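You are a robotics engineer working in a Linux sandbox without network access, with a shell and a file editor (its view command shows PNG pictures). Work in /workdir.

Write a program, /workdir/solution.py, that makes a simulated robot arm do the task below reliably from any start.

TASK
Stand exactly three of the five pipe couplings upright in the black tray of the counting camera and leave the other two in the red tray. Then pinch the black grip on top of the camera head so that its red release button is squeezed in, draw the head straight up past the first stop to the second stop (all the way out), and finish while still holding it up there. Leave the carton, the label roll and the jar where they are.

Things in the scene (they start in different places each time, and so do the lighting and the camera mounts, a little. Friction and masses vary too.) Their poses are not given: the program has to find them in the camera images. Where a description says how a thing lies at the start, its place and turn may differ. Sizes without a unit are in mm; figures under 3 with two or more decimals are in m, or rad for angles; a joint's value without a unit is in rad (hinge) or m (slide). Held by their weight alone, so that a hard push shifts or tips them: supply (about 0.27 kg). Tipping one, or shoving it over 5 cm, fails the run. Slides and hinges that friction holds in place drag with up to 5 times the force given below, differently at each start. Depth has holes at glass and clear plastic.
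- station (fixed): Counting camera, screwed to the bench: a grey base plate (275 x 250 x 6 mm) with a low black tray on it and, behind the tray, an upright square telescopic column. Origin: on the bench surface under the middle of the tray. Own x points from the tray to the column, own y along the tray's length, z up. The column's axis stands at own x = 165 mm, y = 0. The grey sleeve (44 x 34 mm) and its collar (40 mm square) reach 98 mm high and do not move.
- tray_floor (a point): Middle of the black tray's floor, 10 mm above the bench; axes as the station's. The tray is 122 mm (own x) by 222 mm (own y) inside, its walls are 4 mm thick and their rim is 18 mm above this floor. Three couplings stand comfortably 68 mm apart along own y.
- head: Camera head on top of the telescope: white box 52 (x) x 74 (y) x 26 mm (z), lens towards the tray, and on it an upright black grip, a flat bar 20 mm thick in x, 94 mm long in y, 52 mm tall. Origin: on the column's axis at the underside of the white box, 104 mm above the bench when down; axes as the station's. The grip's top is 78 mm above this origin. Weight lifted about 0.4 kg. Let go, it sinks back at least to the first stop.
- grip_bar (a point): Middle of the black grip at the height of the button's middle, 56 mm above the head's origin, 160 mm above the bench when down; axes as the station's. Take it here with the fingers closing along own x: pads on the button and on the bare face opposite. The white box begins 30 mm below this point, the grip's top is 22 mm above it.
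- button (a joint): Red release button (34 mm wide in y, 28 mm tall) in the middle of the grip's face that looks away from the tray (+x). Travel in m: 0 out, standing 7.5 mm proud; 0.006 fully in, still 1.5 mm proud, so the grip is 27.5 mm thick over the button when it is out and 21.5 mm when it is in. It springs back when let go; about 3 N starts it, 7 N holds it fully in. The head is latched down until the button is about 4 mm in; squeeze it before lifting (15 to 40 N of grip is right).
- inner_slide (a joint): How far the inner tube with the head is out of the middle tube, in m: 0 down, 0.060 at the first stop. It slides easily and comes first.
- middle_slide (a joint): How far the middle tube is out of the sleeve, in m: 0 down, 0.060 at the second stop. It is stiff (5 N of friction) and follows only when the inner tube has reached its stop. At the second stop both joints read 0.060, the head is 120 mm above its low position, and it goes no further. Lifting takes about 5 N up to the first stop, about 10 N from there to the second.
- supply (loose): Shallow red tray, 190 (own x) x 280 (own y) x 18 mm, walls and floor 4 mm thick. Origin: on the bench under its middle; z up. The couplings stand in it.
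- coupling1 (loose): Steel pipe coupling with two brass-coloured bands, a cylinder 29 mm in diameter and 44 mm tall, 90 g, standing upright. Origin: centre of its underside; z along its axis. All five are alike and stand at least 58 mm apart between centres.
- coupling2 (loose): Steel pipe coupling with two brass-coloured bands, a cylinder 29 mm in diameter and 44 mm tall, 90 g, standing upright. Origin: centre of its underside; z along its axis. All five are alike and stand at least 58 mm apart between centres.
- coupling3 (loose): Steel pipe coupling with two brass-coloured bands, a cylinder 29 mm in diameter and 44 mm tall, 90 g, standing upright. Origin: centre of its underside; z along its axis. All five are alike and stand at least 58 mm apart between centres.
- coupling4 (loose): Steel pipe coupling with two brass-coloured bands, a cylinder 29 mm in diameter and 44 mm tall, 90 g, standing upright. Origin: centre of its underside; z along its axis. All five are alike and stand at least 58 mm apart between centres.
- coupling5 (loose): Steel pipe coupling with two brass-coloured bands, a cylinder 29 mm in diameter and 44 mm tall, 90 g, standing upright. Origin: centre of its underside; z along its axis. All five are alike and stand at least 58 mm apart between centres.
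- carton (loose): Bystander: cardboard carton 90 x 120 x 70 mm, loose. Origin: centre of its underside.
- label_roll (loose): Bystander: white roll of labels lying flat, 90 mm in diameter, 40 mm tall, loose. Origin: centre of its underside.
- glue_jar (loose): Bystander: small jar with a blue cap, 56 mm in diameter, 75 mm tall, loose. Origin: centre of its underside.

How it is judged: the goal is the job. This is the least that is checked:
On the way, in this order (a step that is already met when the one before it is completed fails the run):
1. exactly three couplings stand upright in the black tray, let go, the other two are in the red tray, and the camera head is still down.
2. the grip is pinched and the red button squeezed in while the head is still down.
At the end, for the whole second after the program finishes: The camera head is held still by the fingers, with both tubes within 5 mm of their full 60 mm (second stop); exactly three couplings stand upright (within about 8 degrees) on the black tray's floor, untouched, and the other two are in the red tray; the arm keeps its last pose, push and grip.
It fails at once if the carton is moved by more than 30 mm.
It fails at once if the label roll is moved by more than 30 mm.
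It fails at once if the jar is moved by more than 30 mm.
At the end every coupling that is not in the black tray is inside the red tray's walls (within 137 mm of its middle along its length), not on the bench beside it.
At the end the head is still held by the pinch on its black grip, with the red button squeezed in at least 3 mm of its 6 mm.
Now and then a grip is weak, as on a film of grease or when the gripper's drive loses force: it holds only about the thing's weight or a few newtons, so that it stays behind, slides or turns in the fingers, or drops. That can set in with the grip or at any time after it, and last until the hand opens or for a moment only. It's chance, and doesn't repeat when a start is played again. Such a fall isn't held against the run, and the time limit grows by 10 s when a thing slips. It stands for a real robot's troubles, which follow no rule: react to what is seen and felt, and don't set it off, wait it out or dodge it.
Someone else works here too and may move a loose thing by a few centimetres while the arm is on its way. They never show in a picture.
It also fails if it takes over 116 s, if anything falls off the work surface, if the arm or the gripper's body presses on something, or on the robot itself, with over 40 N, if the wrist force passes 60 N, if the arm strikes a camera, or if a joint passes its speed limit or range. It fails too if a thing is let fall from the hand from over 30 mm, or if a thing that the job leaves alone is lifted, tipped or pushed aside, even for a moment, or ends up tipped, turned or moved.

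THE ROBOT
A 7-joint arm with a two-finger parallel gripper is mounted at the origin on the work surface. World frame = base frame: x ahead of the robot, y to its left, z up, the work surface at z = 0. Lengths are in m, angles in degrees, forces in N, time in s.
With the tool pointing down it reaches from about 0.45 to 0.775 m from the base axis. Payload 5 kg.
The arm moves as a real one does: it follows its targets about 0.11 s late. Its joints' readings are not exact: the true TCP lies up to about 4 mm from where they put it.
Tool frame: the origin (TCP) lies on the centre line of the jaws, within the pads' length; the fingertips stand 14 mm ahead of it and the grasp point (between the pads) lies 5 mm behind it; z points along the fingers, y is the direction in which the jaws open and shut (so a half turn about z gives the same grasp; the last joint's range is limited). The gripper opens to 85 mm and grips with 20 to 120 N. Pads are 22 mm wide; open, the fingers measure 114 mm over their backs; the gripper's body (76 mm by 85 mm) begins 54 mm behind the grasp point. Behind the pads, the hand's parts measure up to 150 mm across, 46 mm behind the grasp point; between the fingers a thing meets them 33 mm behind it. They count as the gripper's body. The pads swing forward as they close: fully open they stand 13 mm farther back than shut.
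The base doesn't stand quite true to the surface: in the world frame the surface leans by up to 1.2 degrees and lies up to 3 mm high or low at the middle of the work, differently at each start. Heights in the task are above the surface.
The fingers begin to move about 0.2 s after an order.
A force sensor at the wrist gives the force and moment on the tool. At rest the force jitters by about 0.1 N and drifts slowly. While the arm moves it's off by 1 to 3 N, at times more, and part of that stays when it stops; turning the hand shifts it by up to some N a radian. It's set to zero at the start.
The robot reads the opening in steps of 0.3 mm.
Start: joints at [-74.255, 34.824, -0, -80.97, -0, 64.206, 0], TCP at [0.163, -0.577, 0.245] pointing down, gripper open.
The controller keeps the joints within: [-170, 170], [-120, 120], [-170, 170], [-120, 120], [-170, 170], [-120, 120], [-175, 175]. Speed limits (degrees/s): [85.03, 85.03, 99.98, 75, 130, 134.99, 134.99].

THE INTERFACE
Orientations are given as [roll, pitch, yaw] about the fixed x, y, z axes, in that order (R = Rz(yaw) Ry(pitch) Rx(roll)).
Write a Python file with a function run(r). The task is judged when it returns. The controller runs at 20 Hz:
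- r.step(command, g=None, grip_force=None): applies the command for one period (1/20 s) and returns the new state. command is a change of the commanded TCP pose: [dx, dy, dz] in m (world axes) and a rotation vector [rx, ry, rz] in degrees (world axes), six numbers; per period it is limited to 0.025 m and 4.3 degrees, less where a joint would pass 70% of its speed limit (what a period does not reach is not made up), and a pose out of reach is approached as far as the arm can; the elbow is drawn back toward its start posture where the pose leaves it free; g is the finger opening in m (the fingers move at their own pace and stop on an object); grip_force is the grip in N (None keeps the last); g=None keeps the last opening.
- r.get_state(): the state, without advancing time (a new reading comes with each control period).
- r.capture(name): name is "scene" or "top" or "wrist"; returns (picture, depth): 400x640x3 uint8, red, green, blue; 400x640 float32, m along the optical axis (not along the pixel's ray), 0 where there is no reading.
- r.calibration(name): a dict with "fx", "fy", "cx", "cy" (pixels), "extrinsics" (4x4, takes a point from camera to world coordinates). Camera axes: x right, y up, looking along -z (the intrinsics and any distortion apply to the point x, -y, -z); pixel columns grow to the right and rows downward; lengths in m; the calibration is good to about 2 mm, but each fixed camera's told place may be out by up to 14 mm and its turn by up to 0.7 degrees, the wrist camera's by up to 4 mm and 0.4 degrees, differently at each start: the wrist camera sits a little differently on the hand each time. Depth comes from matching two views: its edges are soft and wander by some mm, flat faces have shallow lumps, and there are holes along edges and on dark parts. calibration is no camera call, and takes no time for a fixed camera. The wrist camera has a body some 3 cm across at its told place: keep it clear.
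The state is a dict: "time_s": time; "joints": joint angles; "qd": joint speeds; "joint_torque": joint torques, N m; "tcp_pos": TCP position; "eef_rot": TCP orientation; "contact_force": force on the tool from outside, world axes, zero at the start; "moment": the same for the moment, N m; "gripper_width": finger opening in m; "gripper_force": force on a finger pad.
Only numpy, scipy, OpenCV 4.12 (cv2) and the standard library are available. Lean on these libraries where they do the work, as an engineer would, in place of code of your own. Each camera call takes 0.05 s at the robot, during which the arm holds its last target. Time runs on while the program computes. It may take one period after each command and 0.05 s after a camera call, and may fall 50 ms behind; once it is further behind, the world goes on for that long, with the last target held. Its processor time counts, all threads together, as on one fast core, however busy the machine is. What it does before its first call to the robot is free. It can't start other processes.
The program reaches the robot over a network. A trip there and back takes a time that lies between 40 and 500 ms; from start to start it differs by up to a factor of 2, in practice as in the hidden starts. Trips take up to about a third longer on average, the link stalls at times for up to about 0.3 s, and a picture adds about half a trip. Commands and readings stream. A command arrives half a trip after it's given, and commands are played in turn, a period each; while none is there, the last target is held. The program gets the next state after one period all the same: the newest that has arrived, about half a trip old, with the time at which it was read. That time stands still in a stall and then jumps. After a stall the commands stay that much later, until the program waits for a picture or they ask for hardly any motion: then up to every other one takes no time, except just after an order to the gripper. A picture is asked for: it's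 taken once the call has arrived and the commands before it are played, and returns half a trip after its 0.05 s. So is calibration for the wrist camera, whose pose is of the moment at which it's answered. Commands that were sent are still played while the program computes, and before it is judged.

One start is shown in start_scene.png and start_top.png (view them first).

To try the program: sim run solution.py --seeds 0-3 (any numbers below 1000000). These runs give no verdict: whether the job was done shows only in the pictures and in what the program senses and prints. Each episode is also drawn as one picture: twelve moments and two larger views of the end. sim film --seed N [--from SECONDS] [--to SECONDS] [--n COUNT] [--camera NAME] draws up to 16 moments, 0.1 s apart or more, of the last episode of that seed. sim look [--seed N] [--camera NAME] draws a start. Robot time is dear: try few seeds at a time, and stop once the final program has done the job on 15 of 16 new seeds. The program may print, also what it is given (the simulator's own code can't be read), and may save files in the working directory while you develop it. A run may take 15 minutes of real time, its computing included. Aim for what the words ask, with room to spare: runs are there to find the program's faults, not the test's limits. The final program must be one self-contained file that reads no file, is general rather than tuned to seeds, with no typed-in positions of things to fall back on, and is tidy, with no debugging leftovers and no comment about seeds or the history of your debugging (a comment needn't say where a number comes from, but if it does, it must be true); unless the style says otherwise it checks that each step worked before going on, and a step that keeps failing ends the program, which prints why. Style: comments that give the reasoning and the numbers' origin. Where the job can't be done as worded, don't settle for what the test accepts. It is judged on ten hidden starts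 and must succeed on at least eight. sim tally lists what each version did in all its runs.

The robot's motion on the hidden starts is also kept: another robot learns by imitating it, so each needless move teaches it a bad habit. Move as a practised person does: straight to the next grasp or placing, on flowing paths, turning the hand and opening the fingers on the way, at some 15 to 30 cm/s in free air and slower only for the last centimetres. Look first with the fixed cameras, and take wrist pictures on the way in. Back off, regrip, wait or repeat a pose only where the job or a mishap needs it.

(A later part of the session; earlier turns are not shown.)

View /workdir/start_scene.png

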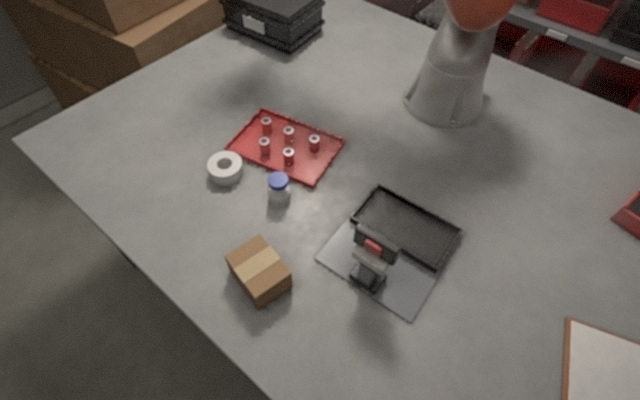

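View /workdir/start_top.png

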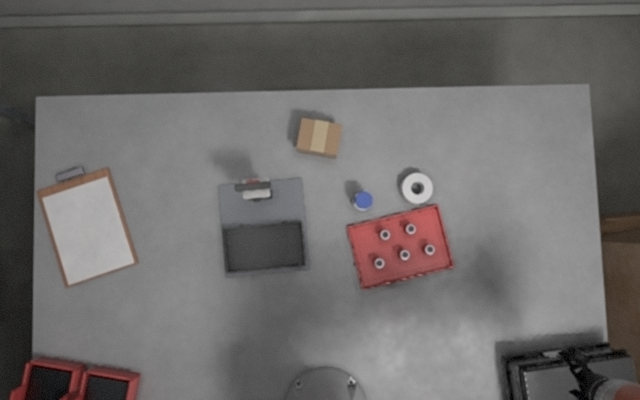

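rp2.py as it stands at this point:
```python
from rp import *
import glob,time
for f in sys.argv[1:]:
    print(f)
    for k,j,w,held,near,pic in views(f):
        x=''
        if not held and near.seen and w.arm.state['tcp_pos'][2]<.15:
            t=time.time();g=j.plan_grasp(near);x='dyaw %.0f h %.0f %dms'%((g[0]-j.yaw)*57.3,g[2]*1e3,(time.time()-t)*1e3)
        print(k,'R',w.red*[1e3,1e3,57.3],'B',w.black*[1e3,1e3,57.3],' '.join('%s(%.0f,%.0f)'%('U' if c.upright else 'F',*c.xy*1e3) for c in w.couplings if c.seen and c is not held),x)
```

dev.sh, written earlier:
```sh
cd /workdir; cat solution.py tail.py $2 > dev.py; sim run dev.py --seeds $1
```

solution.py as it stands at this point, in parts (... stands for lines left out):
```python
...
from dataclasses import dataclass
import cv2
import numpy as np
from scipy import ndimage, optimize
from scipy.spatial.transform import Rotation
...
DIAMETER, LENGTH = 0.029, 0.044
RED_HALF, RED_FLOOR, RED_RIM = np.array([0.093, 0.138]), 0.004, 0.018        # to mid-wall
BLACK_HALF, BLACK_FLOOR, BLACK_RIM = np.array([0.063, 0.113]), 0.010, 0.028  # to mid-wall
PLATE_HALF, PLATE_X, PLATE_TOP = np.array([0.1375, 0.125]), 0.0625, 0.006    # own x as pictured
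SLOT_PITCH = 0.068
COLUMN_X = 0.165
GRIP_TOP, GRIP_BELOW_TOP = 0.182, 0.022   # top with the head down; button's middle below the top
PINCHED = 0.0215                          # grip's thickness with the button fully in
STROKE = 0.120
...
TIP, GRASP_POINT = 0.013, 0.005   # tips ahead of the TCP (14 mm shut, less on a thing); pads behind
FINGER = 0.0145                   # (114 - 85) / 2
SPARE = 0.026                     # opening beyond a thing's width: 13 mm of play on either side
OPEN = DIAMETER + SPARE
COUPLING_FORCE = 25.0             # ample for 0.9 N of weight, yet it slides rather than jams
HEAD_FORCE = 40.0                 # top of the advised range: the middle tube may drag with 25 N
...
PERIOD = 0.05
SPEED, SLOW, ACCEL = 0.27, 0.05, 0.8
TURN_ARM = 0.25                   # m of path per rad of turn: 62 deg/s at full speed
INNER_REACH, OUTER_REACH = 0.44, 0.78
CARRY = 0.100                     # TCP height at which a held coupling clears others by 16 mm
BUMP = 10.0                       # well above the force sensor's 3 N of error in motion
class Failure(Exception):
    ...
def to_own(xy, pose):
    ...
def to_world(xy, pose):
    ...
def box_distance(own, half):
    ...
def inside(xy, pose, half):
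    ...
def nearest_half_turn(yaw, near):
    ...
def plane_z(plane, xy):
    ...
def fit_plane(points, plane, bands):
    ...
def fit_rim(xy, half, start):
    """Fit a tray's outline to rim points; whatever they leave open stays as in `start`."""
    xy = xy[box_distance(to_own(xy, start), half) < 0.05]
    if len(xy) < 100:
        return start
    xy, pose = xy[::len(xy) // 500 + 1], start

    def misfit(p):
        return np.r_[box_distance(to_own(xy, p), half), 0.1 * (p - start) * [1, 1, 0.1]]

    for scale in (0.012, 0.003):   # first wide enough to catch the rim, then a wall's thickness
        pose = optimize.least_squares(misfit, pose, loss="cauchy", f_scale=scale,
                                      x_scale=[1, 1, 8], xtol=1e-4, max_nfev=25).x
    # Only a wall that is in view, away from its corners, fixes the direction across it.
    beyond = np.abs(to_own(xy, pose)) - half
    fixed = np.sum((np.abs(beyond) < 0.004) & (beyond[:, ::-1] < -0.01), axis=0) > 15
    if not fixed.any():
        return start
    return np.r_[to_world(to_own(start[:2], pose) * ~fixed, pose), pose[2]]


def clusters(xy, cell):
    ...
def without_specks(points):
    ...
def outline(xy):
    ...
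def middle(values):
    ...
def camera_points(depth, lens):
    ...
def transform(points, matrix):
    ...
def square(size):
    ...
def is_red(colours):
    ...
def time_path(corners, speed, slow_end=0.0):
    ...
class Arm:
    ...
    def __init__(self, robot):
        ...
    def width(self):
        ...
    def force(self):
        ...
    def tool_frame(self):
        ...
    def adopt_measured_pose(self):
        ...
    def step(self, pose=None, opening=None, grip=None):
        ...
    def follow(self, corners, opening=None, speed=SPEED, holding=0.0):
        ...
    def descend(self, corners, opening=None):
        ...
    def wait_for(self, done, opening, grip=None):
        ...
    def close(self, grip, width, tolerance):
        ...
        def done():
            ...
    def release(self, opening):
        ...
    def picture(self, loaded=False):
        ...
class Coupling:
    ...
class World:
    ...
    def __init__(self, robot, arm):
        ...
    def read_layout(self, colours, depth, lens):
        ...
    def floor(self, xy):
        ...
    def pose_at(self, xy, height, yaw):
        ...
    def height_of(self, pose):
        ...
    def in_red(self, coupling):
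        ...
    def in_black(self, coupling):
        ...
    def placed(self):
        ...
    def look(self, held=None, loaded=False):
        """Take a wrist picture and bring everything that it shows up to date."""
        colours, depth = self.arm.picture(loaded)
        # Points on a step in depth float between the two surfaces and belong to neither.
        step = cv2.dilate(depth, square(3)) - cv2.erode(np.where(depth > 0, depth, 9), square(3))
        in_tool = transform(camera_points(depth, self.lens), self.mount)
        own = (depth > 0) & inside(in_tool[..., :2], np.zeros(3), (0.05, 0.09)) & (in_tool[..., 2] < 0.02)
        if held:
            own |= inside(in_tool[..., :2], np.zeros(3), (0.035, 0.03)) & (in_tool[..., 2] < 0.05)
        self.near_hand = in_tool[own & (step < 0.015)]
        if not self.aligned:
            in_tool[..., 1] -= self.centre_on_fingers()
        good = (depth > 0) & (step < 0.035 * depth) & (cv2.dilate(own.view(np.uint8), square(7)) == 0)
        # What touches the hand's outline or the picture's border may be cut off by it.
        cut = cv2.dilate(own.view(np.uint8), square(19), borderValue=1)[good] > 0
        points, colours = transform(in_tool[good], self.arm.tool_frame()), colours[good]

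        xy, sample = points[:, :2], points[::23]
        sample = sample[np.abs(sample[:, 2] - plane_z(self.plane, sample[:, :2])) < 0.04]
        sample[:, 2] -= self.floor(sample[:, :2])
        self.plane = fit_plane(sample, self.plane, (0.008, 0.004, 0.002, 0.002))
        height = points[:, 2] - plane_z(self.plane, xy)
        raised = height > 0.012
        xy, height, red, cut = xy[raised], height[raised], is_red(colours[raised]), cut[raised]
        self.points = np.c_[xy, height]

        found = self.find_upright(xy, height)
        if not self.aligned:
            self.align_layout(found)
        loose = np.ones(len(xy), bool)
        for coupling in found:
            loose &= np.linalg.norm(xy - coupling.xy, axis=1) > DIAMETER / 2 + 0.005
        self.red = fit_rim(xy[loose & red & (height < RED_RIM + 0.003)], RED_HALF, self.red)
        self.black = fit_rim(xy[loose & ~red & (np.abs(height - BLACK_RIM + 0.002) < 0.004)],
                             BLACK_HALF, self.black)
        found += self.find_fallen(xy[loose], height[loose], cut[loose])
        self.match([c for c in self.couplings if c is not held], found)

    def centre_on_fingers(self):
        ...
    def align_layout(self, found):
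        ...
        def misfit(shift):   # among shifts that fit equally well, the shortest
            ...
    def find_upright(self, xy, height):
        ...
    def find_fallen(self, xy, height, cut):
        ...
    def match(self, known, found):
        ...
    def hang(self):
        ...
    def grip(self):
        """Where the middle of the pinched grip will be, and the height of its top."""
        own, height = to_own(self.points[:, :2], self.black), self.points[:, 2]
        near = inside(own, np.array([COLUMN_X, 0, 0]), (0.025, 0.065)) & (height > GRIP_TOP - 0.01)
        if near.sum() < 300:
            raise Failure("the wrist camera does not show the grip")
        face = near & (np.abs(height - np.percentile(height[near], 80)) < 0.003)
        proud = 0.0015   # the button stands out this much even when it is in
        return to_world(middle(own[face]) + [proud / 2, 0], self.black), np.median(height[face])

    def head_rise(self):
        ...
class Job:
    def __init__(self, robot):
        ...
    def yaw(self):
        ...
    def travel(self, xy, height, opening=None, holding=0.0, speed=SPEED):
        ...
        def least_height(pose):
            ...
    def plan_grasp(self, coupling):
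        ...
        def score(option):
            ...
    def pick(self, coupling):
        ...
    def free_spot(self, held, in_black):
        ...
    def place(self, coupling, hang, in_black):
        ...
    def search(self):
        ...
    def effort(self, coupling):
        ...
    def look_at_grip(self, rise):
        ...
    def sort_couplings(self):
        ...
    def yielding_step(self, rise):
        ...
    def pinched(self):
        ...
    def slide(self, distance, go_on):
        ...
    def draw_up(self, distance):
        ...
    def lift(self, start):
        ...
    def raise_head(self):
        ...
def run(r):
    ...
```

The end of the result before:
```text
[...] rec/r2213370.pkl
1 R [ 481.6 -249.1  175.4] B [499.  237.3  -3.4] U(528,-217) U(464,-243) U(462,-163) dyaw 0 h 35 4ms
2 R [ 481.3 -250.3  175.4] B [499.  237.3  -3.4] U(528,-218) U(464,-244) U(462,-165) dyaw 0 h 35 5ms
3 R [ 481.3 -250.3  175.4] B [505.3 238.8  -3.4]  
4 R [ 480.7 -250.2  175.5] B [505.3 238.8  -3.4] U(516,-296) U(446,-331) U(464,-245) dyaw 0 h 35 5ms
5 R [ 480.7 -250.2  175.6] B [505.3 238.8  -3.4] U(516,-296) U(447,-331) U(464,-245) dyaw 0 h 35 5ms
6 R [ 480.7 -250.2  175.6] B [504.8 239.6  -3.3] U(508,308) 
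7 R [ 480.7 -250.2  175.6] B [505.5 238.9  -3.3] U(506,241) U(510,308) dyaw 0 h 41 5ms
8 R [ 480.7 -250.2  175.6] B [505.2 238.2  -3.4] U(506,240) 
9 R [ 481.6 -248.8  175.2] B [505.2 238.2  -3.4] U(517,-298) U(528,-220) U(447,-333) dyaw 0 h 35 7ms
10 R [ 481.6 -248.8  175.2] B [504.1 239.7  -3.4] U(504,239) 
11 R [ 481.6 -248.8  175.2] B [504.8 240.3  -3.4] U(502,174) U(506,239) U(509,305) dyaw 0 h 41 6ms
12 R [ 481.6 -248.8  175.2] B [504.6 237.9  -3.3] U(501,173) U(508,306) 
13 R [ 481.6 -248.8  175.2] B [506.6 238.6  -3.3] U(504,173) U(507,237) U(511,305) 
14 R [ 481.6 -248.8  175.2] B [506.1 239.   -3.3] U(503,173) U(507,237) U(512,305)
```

```bash
cd /workdir; cat eh.py > edit3.py; cat >> edit3.py <<'E'
between('    # Only a wall that is in view','    if not fixed.any()','''    # Only a wall of which 40 mm are in view, away from the corners, fixes the direction across it.
    own = to_own(xy, pose)
    beyond = np.abs(own) - half
    on_wall = (np.abs(beyond) < 0.004) & (beyond[:, ::-1] < -0.008)
    fixed = np.array([len(np.unique(own[on_wall[:, k], 1 - k] // 0.005)) >= 8 for k in (0, 1)])
''')
between('        self.red = fit_rim(xy[loose','        self.black = fit_rim(xy[loose','''        for coupling in self.couplings:   # their polished sides mirror the red
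            red &= np.linalg.norm(xy - coupling.xy, axis=1) > DIAMETER / 2 + 0.008
        self.red = fit_rim(xy[loose & red & (height < RED_RIM + 0.003)], RED_HALF, self.red)
''')
open('solution.py','w').write(s)
E
python3 edit3.py; python3 rp2.py rec/*.pkl | cut -c1-62 | grep -A9 -E "1323|8433"; bash dev.sh 7-10
```

```text
rec/r2198433.pkl
1 R [ 517.5 -142.8  167.3] B [510.6 193.1 -12.2] U(497,-138) U
2 R [ 517.5 -142.8  167.3] B [511.1 193.  -11.8]  
3 R [ 518.2 -144.1  167.1] B [511.1 193.  -11.8] U(553,-187) U
4 R [ 518.2 -144.1  167.1] B [511.  194.8 -11.3] U(524,262) 
5 R [ 516.3 -143.7  167.5] B [511.  194.8 -11.3] U(478,-215) U
6 R [ 516.3 -143.7  167.5] B [510.6 194.6 -11.5] U(510,197) 
7 R [ 516.3 -143.7  167.5] B [512.6 194.3 -11.6] U(500,129) U(
8 R [ 516.3 -143.7  167.5] B [511.8 194.1 -11.7] U(499,129) U(
rec/r2210295.pkl
--
rec/r2211323.pkl
1 R [532.1 149.1 167. ] B [ 422.3 -143.8   -7.4] U(497,75) dya
2 R [532.1 149.1 167. ] B [ 424.9 -151.2   -5.9]  
3 R [533.6 149.4 166.9] B [ 424.9 -151.2   -5.9] U(587,171) U(
4 R [533.6 149.4 166.9] B [ 425.3 -151.2   -6.1] U(428,-221) 
5 R [532.7 149.6 167.2] B [ 425.3 -151.2   -6.1] U(587,171) U(
6 R [533.3 147.8 167.4] B [ 425.3 -151.2   -6.1] U(587,173) U(
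7 R [533.3 147.8 167.4] B [ 425.6 -151.2   -6.2] U(435,-153) 
8 R [531.  146.8 167.1] B [ 426.7 -151.2   -6.2] U(430,-221) U
9 R [531.  146.8 167.1] B [ 426.1 -151.    -6.2] U(429,-221) U
seed 7: ran (34.84 s, 0.1 s of it while the program computed)
  peaks (forces smoothed over 0.04 s; joint_speed as a share of its limit): {'wrist_N': 26.1, 'joint_speed': 0.52}
  printed:
    0.0 look 30ms pl [15.9 16.2 -9.6] R [516.6 187.4 189.8] B [ 401.6 -192.1   -6.8] U-(490,182,48) U-(549,233,48) U-(560,154,48) U-(504,101,48) U-(481,263,48)
        centre_on_fingers [-0.6]
    4.2 look 51ms pl [ 9.6 19.3 -3.2] R [515.9 188.6 189.4] B [ 402.9 -191.9   -6.8] U+(491,180,48) U-(551,233,48) U-(561,155,48) U+(505,101,48) U-(482,263,48)
        grasp dyaw 0 w 29 h 35
        closed 5.7 w 27.3 gf 26 [-1.1 -0.2  5.6]
    8.2 look 42ms pl [ 7.7 18.9 -1.2] R [515.9 188.6 189.4] B [ 400.2 -191.5   -7.7] U-(491,180,48) U-(551,233,48) U-(561,155,48) U+(505,101,48) U-(482,263,48)
        hang [  31.5 1000. ]
        released 9.4 maxF 1.5
    12.3 look 41ms pl [10.1 19.1 -3.2] R [517.5 190.4 189.2] B [ 400.2 -191.5   -7.7] U+(493,183,48) U+(554,233,48) U+(562,156,48) U-(406,-261,54) U-(482,263,48)
        grasp dyaw 0 w 29 h 35
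        closed 13.8 w 27.3 gf 26 [-1.1 -0.3  4.5]
    16.3 look 35ms pl [ 8.5 18.8 -1.8] R [517.5 190.4 189.2] B [ 400.4 -191.5   -7.6] U-(493,183,48) U-(554,233,48) U+(562,156,48) U+(406,-262,54) U-(482,263,48)
        hang [  31.7 1000. ]
        released 17.6 maxF 1.3
    20.1 look 40ms pl [ 9.9 19.8 -3.5] R [516.1 190.4 189.1] B [ 400.4 -191.5   -7.6] U+(492,183,48) U-(554,233,48) U-(415,-194,54) U-(406,-262,54) U+(482,263,48)
        grasp dyaw 0 w 29 h 35
        closed 21.6 w 27.3 gf 26 [-1.3 -0.5  5.7]
    23.9 look 33ms pl [ 8.7 19.  -2.1] R [516.1 190.4 189.1] B [ 401.5 -191.7   -7.5] U+(492,183,48) U-(554,233,48) U+(416,-194,55) U-(406,-262,54) U-(482,263,48)
        hang [  31.8 1000. ]
        released 25.1 maxF 1.3
    27.2 look 34ms pl [ 8.2 18.8 -0.8] R [516.1 190.4 189.1] B [ 402.  -192.    -7.4] U+(427,-128,54) U-(554,233,48) U+(418,-196,54) U+(409,-261,54) U-(482,263,48)
        grip [ 564.  -218.5  181.6]
        closed 28.8 w 21.0 gf 42 [-2.9  1.   9.9]
        drawn 31.6 None [  0.1   1.7 -16.4] w 21.0
    32.1 look 37ms pl [ 8.8 18.3 -1.5] R [516.1 190.4 189.1] B [ 401.4 -191.6   -7.6] U+(427,-128,54) U-(554,233,48) U+(417,-196,54) U+(408,-261,54) U-(482,263,48)
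        head_rise [119.4   1.2]
    done: three couplings stand in the black tray and the head is held at the second stop
    end F [  0.1   1.4 -15.6] w 20.7
    rec/r2228369.pkl
seed 8: ran (31.93 s, 0.06 s of it while the program computed)
  peaks (forces smoothed over 0.04 s; joint_speed as a share of its limit): {'wrist_N': 20.87, 'joint_speed': 0.62}
  printed:
    0.0 look 30ms pl [-8.1 -1.7  8.6] R [ 478.9 -207.2  176.6] B [481.7 171.9   9. ] U-(450,-200,48) U-(445,-285,48) U-(459,-121,48) U-(515,-249,48) U-(521,-170,48)
        centre_on_fingers [-0.7]
    3.1 look 39ms pl [-11.   -2.8   6.9] R [ 476.1 -199.9  176.6] B [482.  178.6   9. ] U+(450,-193,49) U-(445,-278,48) U+(459,-118,48) U-(515,-242,48) U+(518,-163,49)
        grasp dyaw 0 w 29 h 35
        closed 4.6 w 27.3 gf 26 [-0.8  0.5  5.5]
    7.0 look 34ms pl [-9.1 -1.7  6.6] R [ 476.1 -199.9  176.6] B [481.5 178.6   8.2] U-(450,-193,49) U-(445,-278,48) U+(459,-118,48) U-(515,-242,48) U-(518,-163,49)
        hang [  31. 1000.]
        released 8.1 maxF 1.1
    10.6 look 57ms pl [-11.   -2.9   7.5] R [ 476.2 -201.1  176.3] B [481.5 178.6   8.2] U+(450,-195,48) U-(445,-278,48) U-(472,246,54) U+(514,-244,49) U+(519,-165,48)
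        grasp dyaw 0 w 29 h 35
        closed 12.1 w 27.3 gf 26 [-0.6  0.3  4.3]
    14.3 look 35ms pl [-9.4 -1.7  6.7] R [ 476.2 -201.1  176.3] B [481.1 177.7   8.2] U-(450,-195,48) U-(445,-278,48) U+(471,247,54) U-(514,-244,49) U+(519,-165,48)
        hang [  31.2 1000. ]
        released 15.5 maxF 2.6
    17.9 look 41ms pl [-11.3  -2.8   7.2] R [ 475.1 -201.   176.7] B [481.1 177.7   8.2] U+(449,-196,48) U+(447,-281,49) U-(471,247,54) U+(512,-244,49) U-(481,178,54)
        grasp dyaw 0 w 29 h 35
        closed 19.2 w 27.3 gf 26 [-1.   0.3  5.6]
    21.4 look 35ms pl [-9.7 -2.   6.9] R [ 475.1 -201.   176.7] B [481.  178.5   8.1] U+(449,-196,48) U-(447,-281,49) U-(471,247,54) U-(512,-244,49) U+(481,179,54)
        hang [  31.4 1000. ]
        released 22.6 maxF 1.7
    24.6 look 35ms pl [-9.3 -2.5  7.8] R [ 475.1 -201.   176.7] B [482.2 178.9   8.3] U+(492,114,54) U-(447,-281,49) U+(473,246,54) U-(512,-244,49) U+(483,179,54)
        grip [647.1 200.8 181.9]
        closed 26.1 w 20.7 gf 43 [-4.8 -0.9 10.3]
        drawn 28.9 None [ -2.    0.1 -16.5] w 20.7
    29.3 look 35ms pl [-8.8 -2.2  7.1] R [ 475.1 -201.   176.7] B [481.6 178.6   8.1] U+(491,113,54) U-(447,-281,49) U+(473,245,54) U-(512,-244,49) U+(482,178,54)
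        head_rise [120.4   0.5]
    done: three couplings stand in the black tray and the head is held at the second stop
    end F [ -2.9   0.1 -11.3] w 20.7
    rec/r2228286.pkl
seed 9: ran (31.38 s, 0.23 s of it while the program computed)
  peaks (forces smoothed over 0.04 s; joint_speed as a share of its limit): {'wrist_N': 18.2, 'joint_speed': 0.65}
  printed:
    0.0 look 30ms pl [-11.2  -8.1   6.3] R [510.4 158.9 191.8] B [ 520.  -146.5    6.8] U-(487,164,48) U-(562,137,48) U-(546,211,48) U-(499,78,48) U-(471,236,48)
        centre_on_fingers [2.4]
    3.8 look 49ms pl [-13.4 -12.9   9.7] R [494.8 152.5 192.2] B [ 509.9 -157.     6.8] U+(476,152,48) U-(552,127,48) U-(536,201,48) U+(489,68,48) U-(461,225,48)
        grasp dyaw 0 w 29 h 35
        closed 5.3 w 27.3 gf 26 [-1.3 -0.1  6.4]
    7.4 look 39ms pl [-14.9 -13.3   9. ] R [494.8 152.5 192.2] B [ 506.5 -155.7    8.4] U-(476,152,48) U-(552,127,48) U-(536,201,48) U+(489,68,48) U-(461,225,48)
        hang [  31.1 1000. ]
        released 8.5 maxF 1.8
    10.8 look 61ms pl [-12.9 -13.   10.1] R [496.2 153.2 191.9] B [ 506.5 -155.7    8.4] U-(476,152,48) U+(550,128,48) U+(536,202,48) U-(516,-223,54) U-(461,225,48)
        grasp dyaw 0 w 29 h 35
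        closed 12.2 w 27.3 gf 25 [-0.7 -0.2  4.9]
    14.3 look 46ms pl [-14.3 -13.1   9. ] R [496.2 153.2 191.9] B [ 507.  -157.     8.2] U-(476,152,48) U+(550,128,48) U-(536,202,48) U+(517,-222,54) U-(461,225,48)
        hang [  31.2 1000. ]
        released 15.5 maxF 1.4
    17.6 look 43ms pl [-12.9 -12.2  10. ] R [494.8 152.8 192.2] B [ 507.  -157.     8.2] U+(475,153,48) U-(507,-157,54) U-(536,202,48) U-(517,-222,54) U+(459,223,48)
        grasp dyaw 0 w 29 h 35
        closed 19.0 w 27.3 gf 26 [-1.  -0.1  6. ]
    20.9 look 40ms pl [-13.9 -13.2   9.2] R [495.3 150.5 192.4] B [ 507.7 -156.9    8.1] U+(475,153,48) U+(507,-157,55) U-(536,202,48) U-(517,-222,54) U-(459,223,48)
        hang [  31.2 1000. ]
        released 22.1 maxF 2.0
    24.1 look 46ms pl [-14.  -13.8   9.8] R [494.5 149.  192. ] B [ 508.8 -156.3    8. ] U+(500,-91,54) U+(510,-158,54) U-(536,202,48) U+(519,-223,54) U-(459,223,48)
        grip [ 674.4 -133.3  181.7]
        closed 25.6 w 20.7 gf 40 [-6.6 -0.3 12.9]
        drawn 28.4 None [ -2.9  -2.8 -13.5] w 20.7
    28.8 look 39ms pl [-13.3 -14.1   9. ] R [496.1 149.7 191.8] B [ 508.5 -156.3    8. ] U+(500,-91,54) U+(509,-158,54) U-(536,202,48) U+(520,-223,54) U-(459,223,48)
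        head_rise [120.3   0.3]
    done: three couplings stand in the black tray and the head is held at the second stop
    end F [-3.2 -3.3 -8.7] w 20.7
    rec/r2228263.pkl
seed 10: ran (34.3 s)
  peaks (forces smoothed over 0.04 s; joint_speed as a share of its limit): {'wrist_N': 18.72, 'joint_speed': 0.68}
  printed:
    0.0 look 25ms pl [-17.   17.8  11.8] R [ 418.3 -244.9  189.6] B [521.7 178.7 -10.4] U-(397,-239,48) U-(471,-273,48) U-(384,-167,48) U-(452,-196,48) U-(414,-319,48)
        centre_on_fingers [-1.7]
    3.1 look 41ms pl [-10.3   5.6   6.3] R [ 419.4 -244.4  189.6] B [523.1 174.6 -10.4] U+(398,-243,49) U+(473,-276,48) U+(386,-174,49) U+(453,-200,49) U-(415,-323,48)
        grasp dyaw 0 w 29 h 36
        closed 4.6 w 27.3 gf 26 [-1.3  0.4  7.7]
    7.3 look 42ms pl [-8.2  6.   6.1] R [ 419.4 -244.4  189.6] B [526.3 174.   -9.8] U-(398,-243,49) U-(473,-276,48) U+(386,-174,49) U-(453,-200,49) U-(415,-323,48)
        hang [  31.1 1000. ]
        released 8.5 maxF 1.3
    11.4 look 39ms pl [-10.7   5.5   6.5] R [ 418.6 -242.8  189.6] B [526.3 174.   -9.8] U+(398,-246,49) U+(473,-279,49) U-(538,241,54) U-(453,-200,49) U+(414,-322,49)
        grasp dyaw 0 w 29 h 36
        closed 12.8 w 27.3 gf 26 [-0.7  0.7  6.7]
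    15.5 look 32ms pl [-8.6  5.9  6.2] R [ 418.6 -242.8  189.6] B [525.5 174.2  -9.8] U+(398,-246,49) U-(473,-279,49) U+(537,241,55) U-(453,-200,49) U-(414,-322,49)
        hang [  31.4 1000. ]
        released 16.7 maxF 1.4
    19.4 look 40ms pl [-10.7   5.2   6.4] R [ 419.2 -243.9  189.8] B [525.5 174.2  -9.8] U-(525,174,54) U+(474,-280,49) U-(537,241,55) U+(454,-203,48) U+(415,-324,49)
        grasp dyaw 0 w 29 h 36
        closed 20.9 w 27.3 gf 26 [-0.7  0.3  4.9]
    23.4 look 37ms pl [-8.6  6.3  5.7] R [ 419.2 -243.9  189.8] B [524.7 174.1  -9.6] U+(525,175,54) U+(474,-280,49) U-(537,241,55) U-(454,-203,48) U-(415,-324,49)
        hang [  34.6 1000. ]
        released 24.6 maxF 1.4
    26.7 look 34ms pl [-9.   5.2  6.2] R [ 419.2 -243.9  189.8] B [526.9 173.1  -9.8] U+(528,175,54) U+(517,108,54) U+(540,240,54) U-(454,-203,48) U-(415,-324,49)
        grip [690.8 141.9 181.9]
        closed 28.3 w 21.0 gf 40 [-8.7  0.8 12.6]
        drawn 31.1 None [ -1.7   1.  -14.5] w 20.7
    31.5 look 34ms pl [-8.1  5.5  5.2] R [ 419.2 -243.9  189.8] B [526.5 172.8  -9.7] U+(528,174,55) U+(518,108,55) U+(540,239,54) U-(454,-203,48) U-(415,-324,49)
        head_rise [120.3   0.7]
    done: three couplings stand in the black tray and the head is held at the second stop
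    end F [-1.9  0.9 -9.8] w 20.7
    rec/r2228545.pkl
seed 7 drawn, picture: /workdir/pics/film_19_7.png
seed 8 drawn, picture: /workdir/pics/film_19_8.png
seed 9 drawn, picture: /workdir/pics/film_19_9.png
seed 10 drawn, picture: /workdir/pics/film_19_10.png
4 run
```

```bash
cd /workdir; cat eh.py > edit4.py; cat >> edit4.py <<'E'
rep('''        proud = 0.0015   # the button stands out this much even when it is in
        return to_world(middle(own[face]) + [proud / 2, 0], self.black), np.median(height[face])''','''        return to_world(middle(own[face]), self.black), np.median(height[face])''')
rep("Where the middle of the pinched grip will be, and the height of its top.","Place and height of the middle of the grip's top face.")
open('solution.py','w').write(s)
E
python3 edit4.py
cat > fault.py <<'E'

_S=dict(n=0,was=False,k=0,open=0,hk=0,hd=False)
def HOOK(rec,c,g,f):
    S=_S; st=rec.r.get_state(); w=st['gripper_width']
    hold=0.025<w<0.03 and st['gripper_force']>15
    if g==0.0 and not S['was']: S['n']+=1; S['k']=0
    S['was']=(g==0.0)
    if g is None and hold:
        S['k']+=1
        if DROPS.get(S['n'])==S['k']: S['open']=4; print('## drop injected',st['time_s'],st['tcp_pos']*1e3)
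    if g is None and 0.019<w<0.022 and not S['hd']:
        S['hk']+=1
        if S['hk']==HEAD: S['open']=HEADLEN; S['hd']=True; print('## head let go',st['time_s'],st['tcp_pos']*1e3)
    if S['open']>0:
        S['open']-=1
        return c,(0.034 if S['open'] else 0.0),f
    return c,g,f
E
(cat fault.py; echo "DROPS={1:18};HEAD=22;HEADLEN=5") > f1.py; (cat fault.py; echo "DROPS={2:28};HEAD=8;HEADLEN=3") > f2.py
bash dev.sh 11-11 f1.py | cut -c1-230; bash dev.sh 12-12 f2.py | cut -c1-230
```

```text
seed 11: stopped at 11.62 s: the force at the wrist passed 60 N (11.62 s)
  peaks (forces smoothed over 0.04 s; joint_speed as a share of its limit): {'wrist_N': 64.04, 'joint_speed': 0.46}
  printed:
    0.0 look 25ms pl [-0.3 -6.9 -9.6] R [ 492.4 -182.3  169.6] B [439.6 166.6 -13.4] U-(523,-224,48) U-(455,-255,48) U-(483,-92,48) U-(463,-178,48) U-(542,-148,48)
        centre_on_fingers [1.6]
    3.3 look 36ms pl [ 3.  -5.6 -5.9] R [ 506.6 -176.5  169.6] B [454.8 169.  -13.4] U-(539,-221,48) U-(470,-252,48) U+(498,-90,49) U+(480,-175,49) U+(557,-148,49)
        grasp dyaw 0 w 29 h 36
        closed 4.7 w 27.3 gf 26 [-0.9  0.2  5.5]
    ## drop injected 5.575 [494.9 -45.9  96.4]
    the coupling slipped out of the fingers
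    7.5 look 38ms pl [ 3.6 -4.4 -6.5] R [ 506.6 -176.5  169.6] B [457.1 169.2 -13.3] U-(539,-221,48) U-(470,-252,48) F+(449,210,39) U-(480,-175,49) U-(557,-148,49)
    8.6 look 29ms pl [ 4.8 -4.3 -7.9] R [ 506.6 -176.5  169.6] B [457.7 168.9 -13.5] U-(539,-221,48) U-(470,-252,48) F+(453,251,39) U-(480,-175,49) U-(557,-148,49)
        grasp dyaw -80 w 29 h 29
seed 11 drawn, picture: /workdir/pics/film_20_11.png
1 run
seed 12: ran (37.14 s, 0.16 s of it while the program computed)
  peaks (forces smoothed over 0.04 s; joint_speed as a share of its limit): {'wrist_N': 25.01, 'joint_speed': 0.65}
  printed:
    0.0 look 26ms pl [ 18.6  -1.8 -12.5] R [504.1 194.8 168.9] B [ 510.3 -143.    -9.1] U-(501,271,48) U-(557,224,48) U-(543,150,48) U-(465,113,48) U-(478,200,48)
        centre_on_fingers [0.4]
    4.2 look 39ms pl [ 17.7 -10.2  -5.1] R [501.3 180.2 168.9] B [ 510.9 -157.6   -9.1] U-(501,256,48) U-(558,210,48) U-(544,135,48) U+(465,98,48) U+(474,182,48)
        grasp dyaw 0 w 29 h 35
        closed 5.8 w 27.0 gf 26 [-1.1 -0.3  6.5]
    8.1 look 38ms pl [ 16.1 -11.2  -4.5] R [501.3 180.2 168.9] B [ 509.7 -158.2   -9.2] U-(501,256,48) U-(558,210,48) U-(544,135,48) U+(465,98,48) U-(474,182,48)
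        hang [  31.2 1000. ]
        released 9.3 maxF 1.5
    11.7 look 46ms pl [ 17.9 -10.4  -5.2] R [503.3 180.3 168.8] B [ 509.7 -158.2   -9.2] U-(501,256,48) U+(557,209,48) U+(543,134,48) U-(499,-225,54) U-(474,182,48)
        grasp dyaw 0 w 29 h 35
        closed 13.3 w 27.0 gf 26 [-0.8 -0.4  5.2]
    the coupling slipped out of the fingers
    15.1 look 52ms pl [ 17.9 -10.2  -5.2] R [503.2 180.3 168.8] B [ 509.7 -158.2   -9.2] U-(501,256,48) U+(557,209,48) U+(543,134,48) U-(499,-225,54) U-(474,182,48)
        grasp dyaw 0 w 29 h 35
        closed 16.7 w 27.0 gf 26 [-0.9 -0.3  5.2]
    18.8 look 37ms pl [ 16.5 -10.8  -4.6] R [503.2 180.3 168.8] B [ 509.8 -159.8   -9.1] U-(501,256,48) U-(557,209,48) U+(543,134,48) U+(500,-225,54) U-(474,182,48)
        hang [  31.2 1000. ]
        released 20.1 maxF 1.4
    22.4 look 37ms pl [18.  -9.7 -5.2] R [501.6 180.6 169.1] B [ 509.8 -159.8   -9.1] U+(497,257,48) U-(557,209,48) U-(510,-160,54) U-(500,-225,54) U+(475,182,48)
        grasp dyaw 0 w 29 h 35
        closed 23.9 w 27.0 gf 25 [-0.9 -0.3  6.1]
    26.0 look 36ms pl [ 16.9 -10.7  -4.8] R [500.8 176.5 168.7] B [ 510.3 -159.9   -9. ] U-(497,257,48) U-(557,209,48) U+(511,-159,55) U-(500,-225,54) U+(475,182,48)
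        hang [  31.1 1000. ]
        released 27.3 maxF 1.1
    29.5 look 42ms pl [ 16.5 -11.3  -4.4] R [500.8 176.5 168.7] B [ 512.4 -158.3   -9.1] U-(497,257,48) U-(557,209,48) U+(513,-161,54) U+(503,-225,54) U+(523,-94,54)
        grip [ 671.3 -185.2  181.5]
        closed 31.1 w 21.0 gf 42 [-0.  -0.   8.1]
    ## head let go 31.4083 [ 671.4 -185.1  164.8]
        drawn 31.9 None [ 5.  -0.8 -5. ] w 25.5
    32.3 look 31ms pl [ 16.2 -11.7  -3.5] R [500.8 176.7 168.2] B [ 511.7 -158.2   -9.2] U-(497,257,48) U-(557,209,48) U+(512,-160,54) U+(502,-225,54) U+(522,-93,54)
        head_rise [42.2 11.1]
        drawn 33.9 None [  3.9  -0.9 -17.5] w 20.4
    34.4 look 36ms pl [ 16.9 -11.7  -5. ] R [502.6 177.3 168.6] B [ 512.  -158.3   -9.2] U-(497,257,48) U-(557,209,48) U+(513,-160,54) U+(502,-225,54) U+(522,-94,54)
        head_rise [120.   11.1]
    done: three couplings stand in the black tray and the head is held at the second stop
    end F [  3.5  -0.7 -16.2] w 20.4
    rec/r2235183.pkl
seed 12 drawn, picture: /workdir/pics/film_21_12.png
1 run
```

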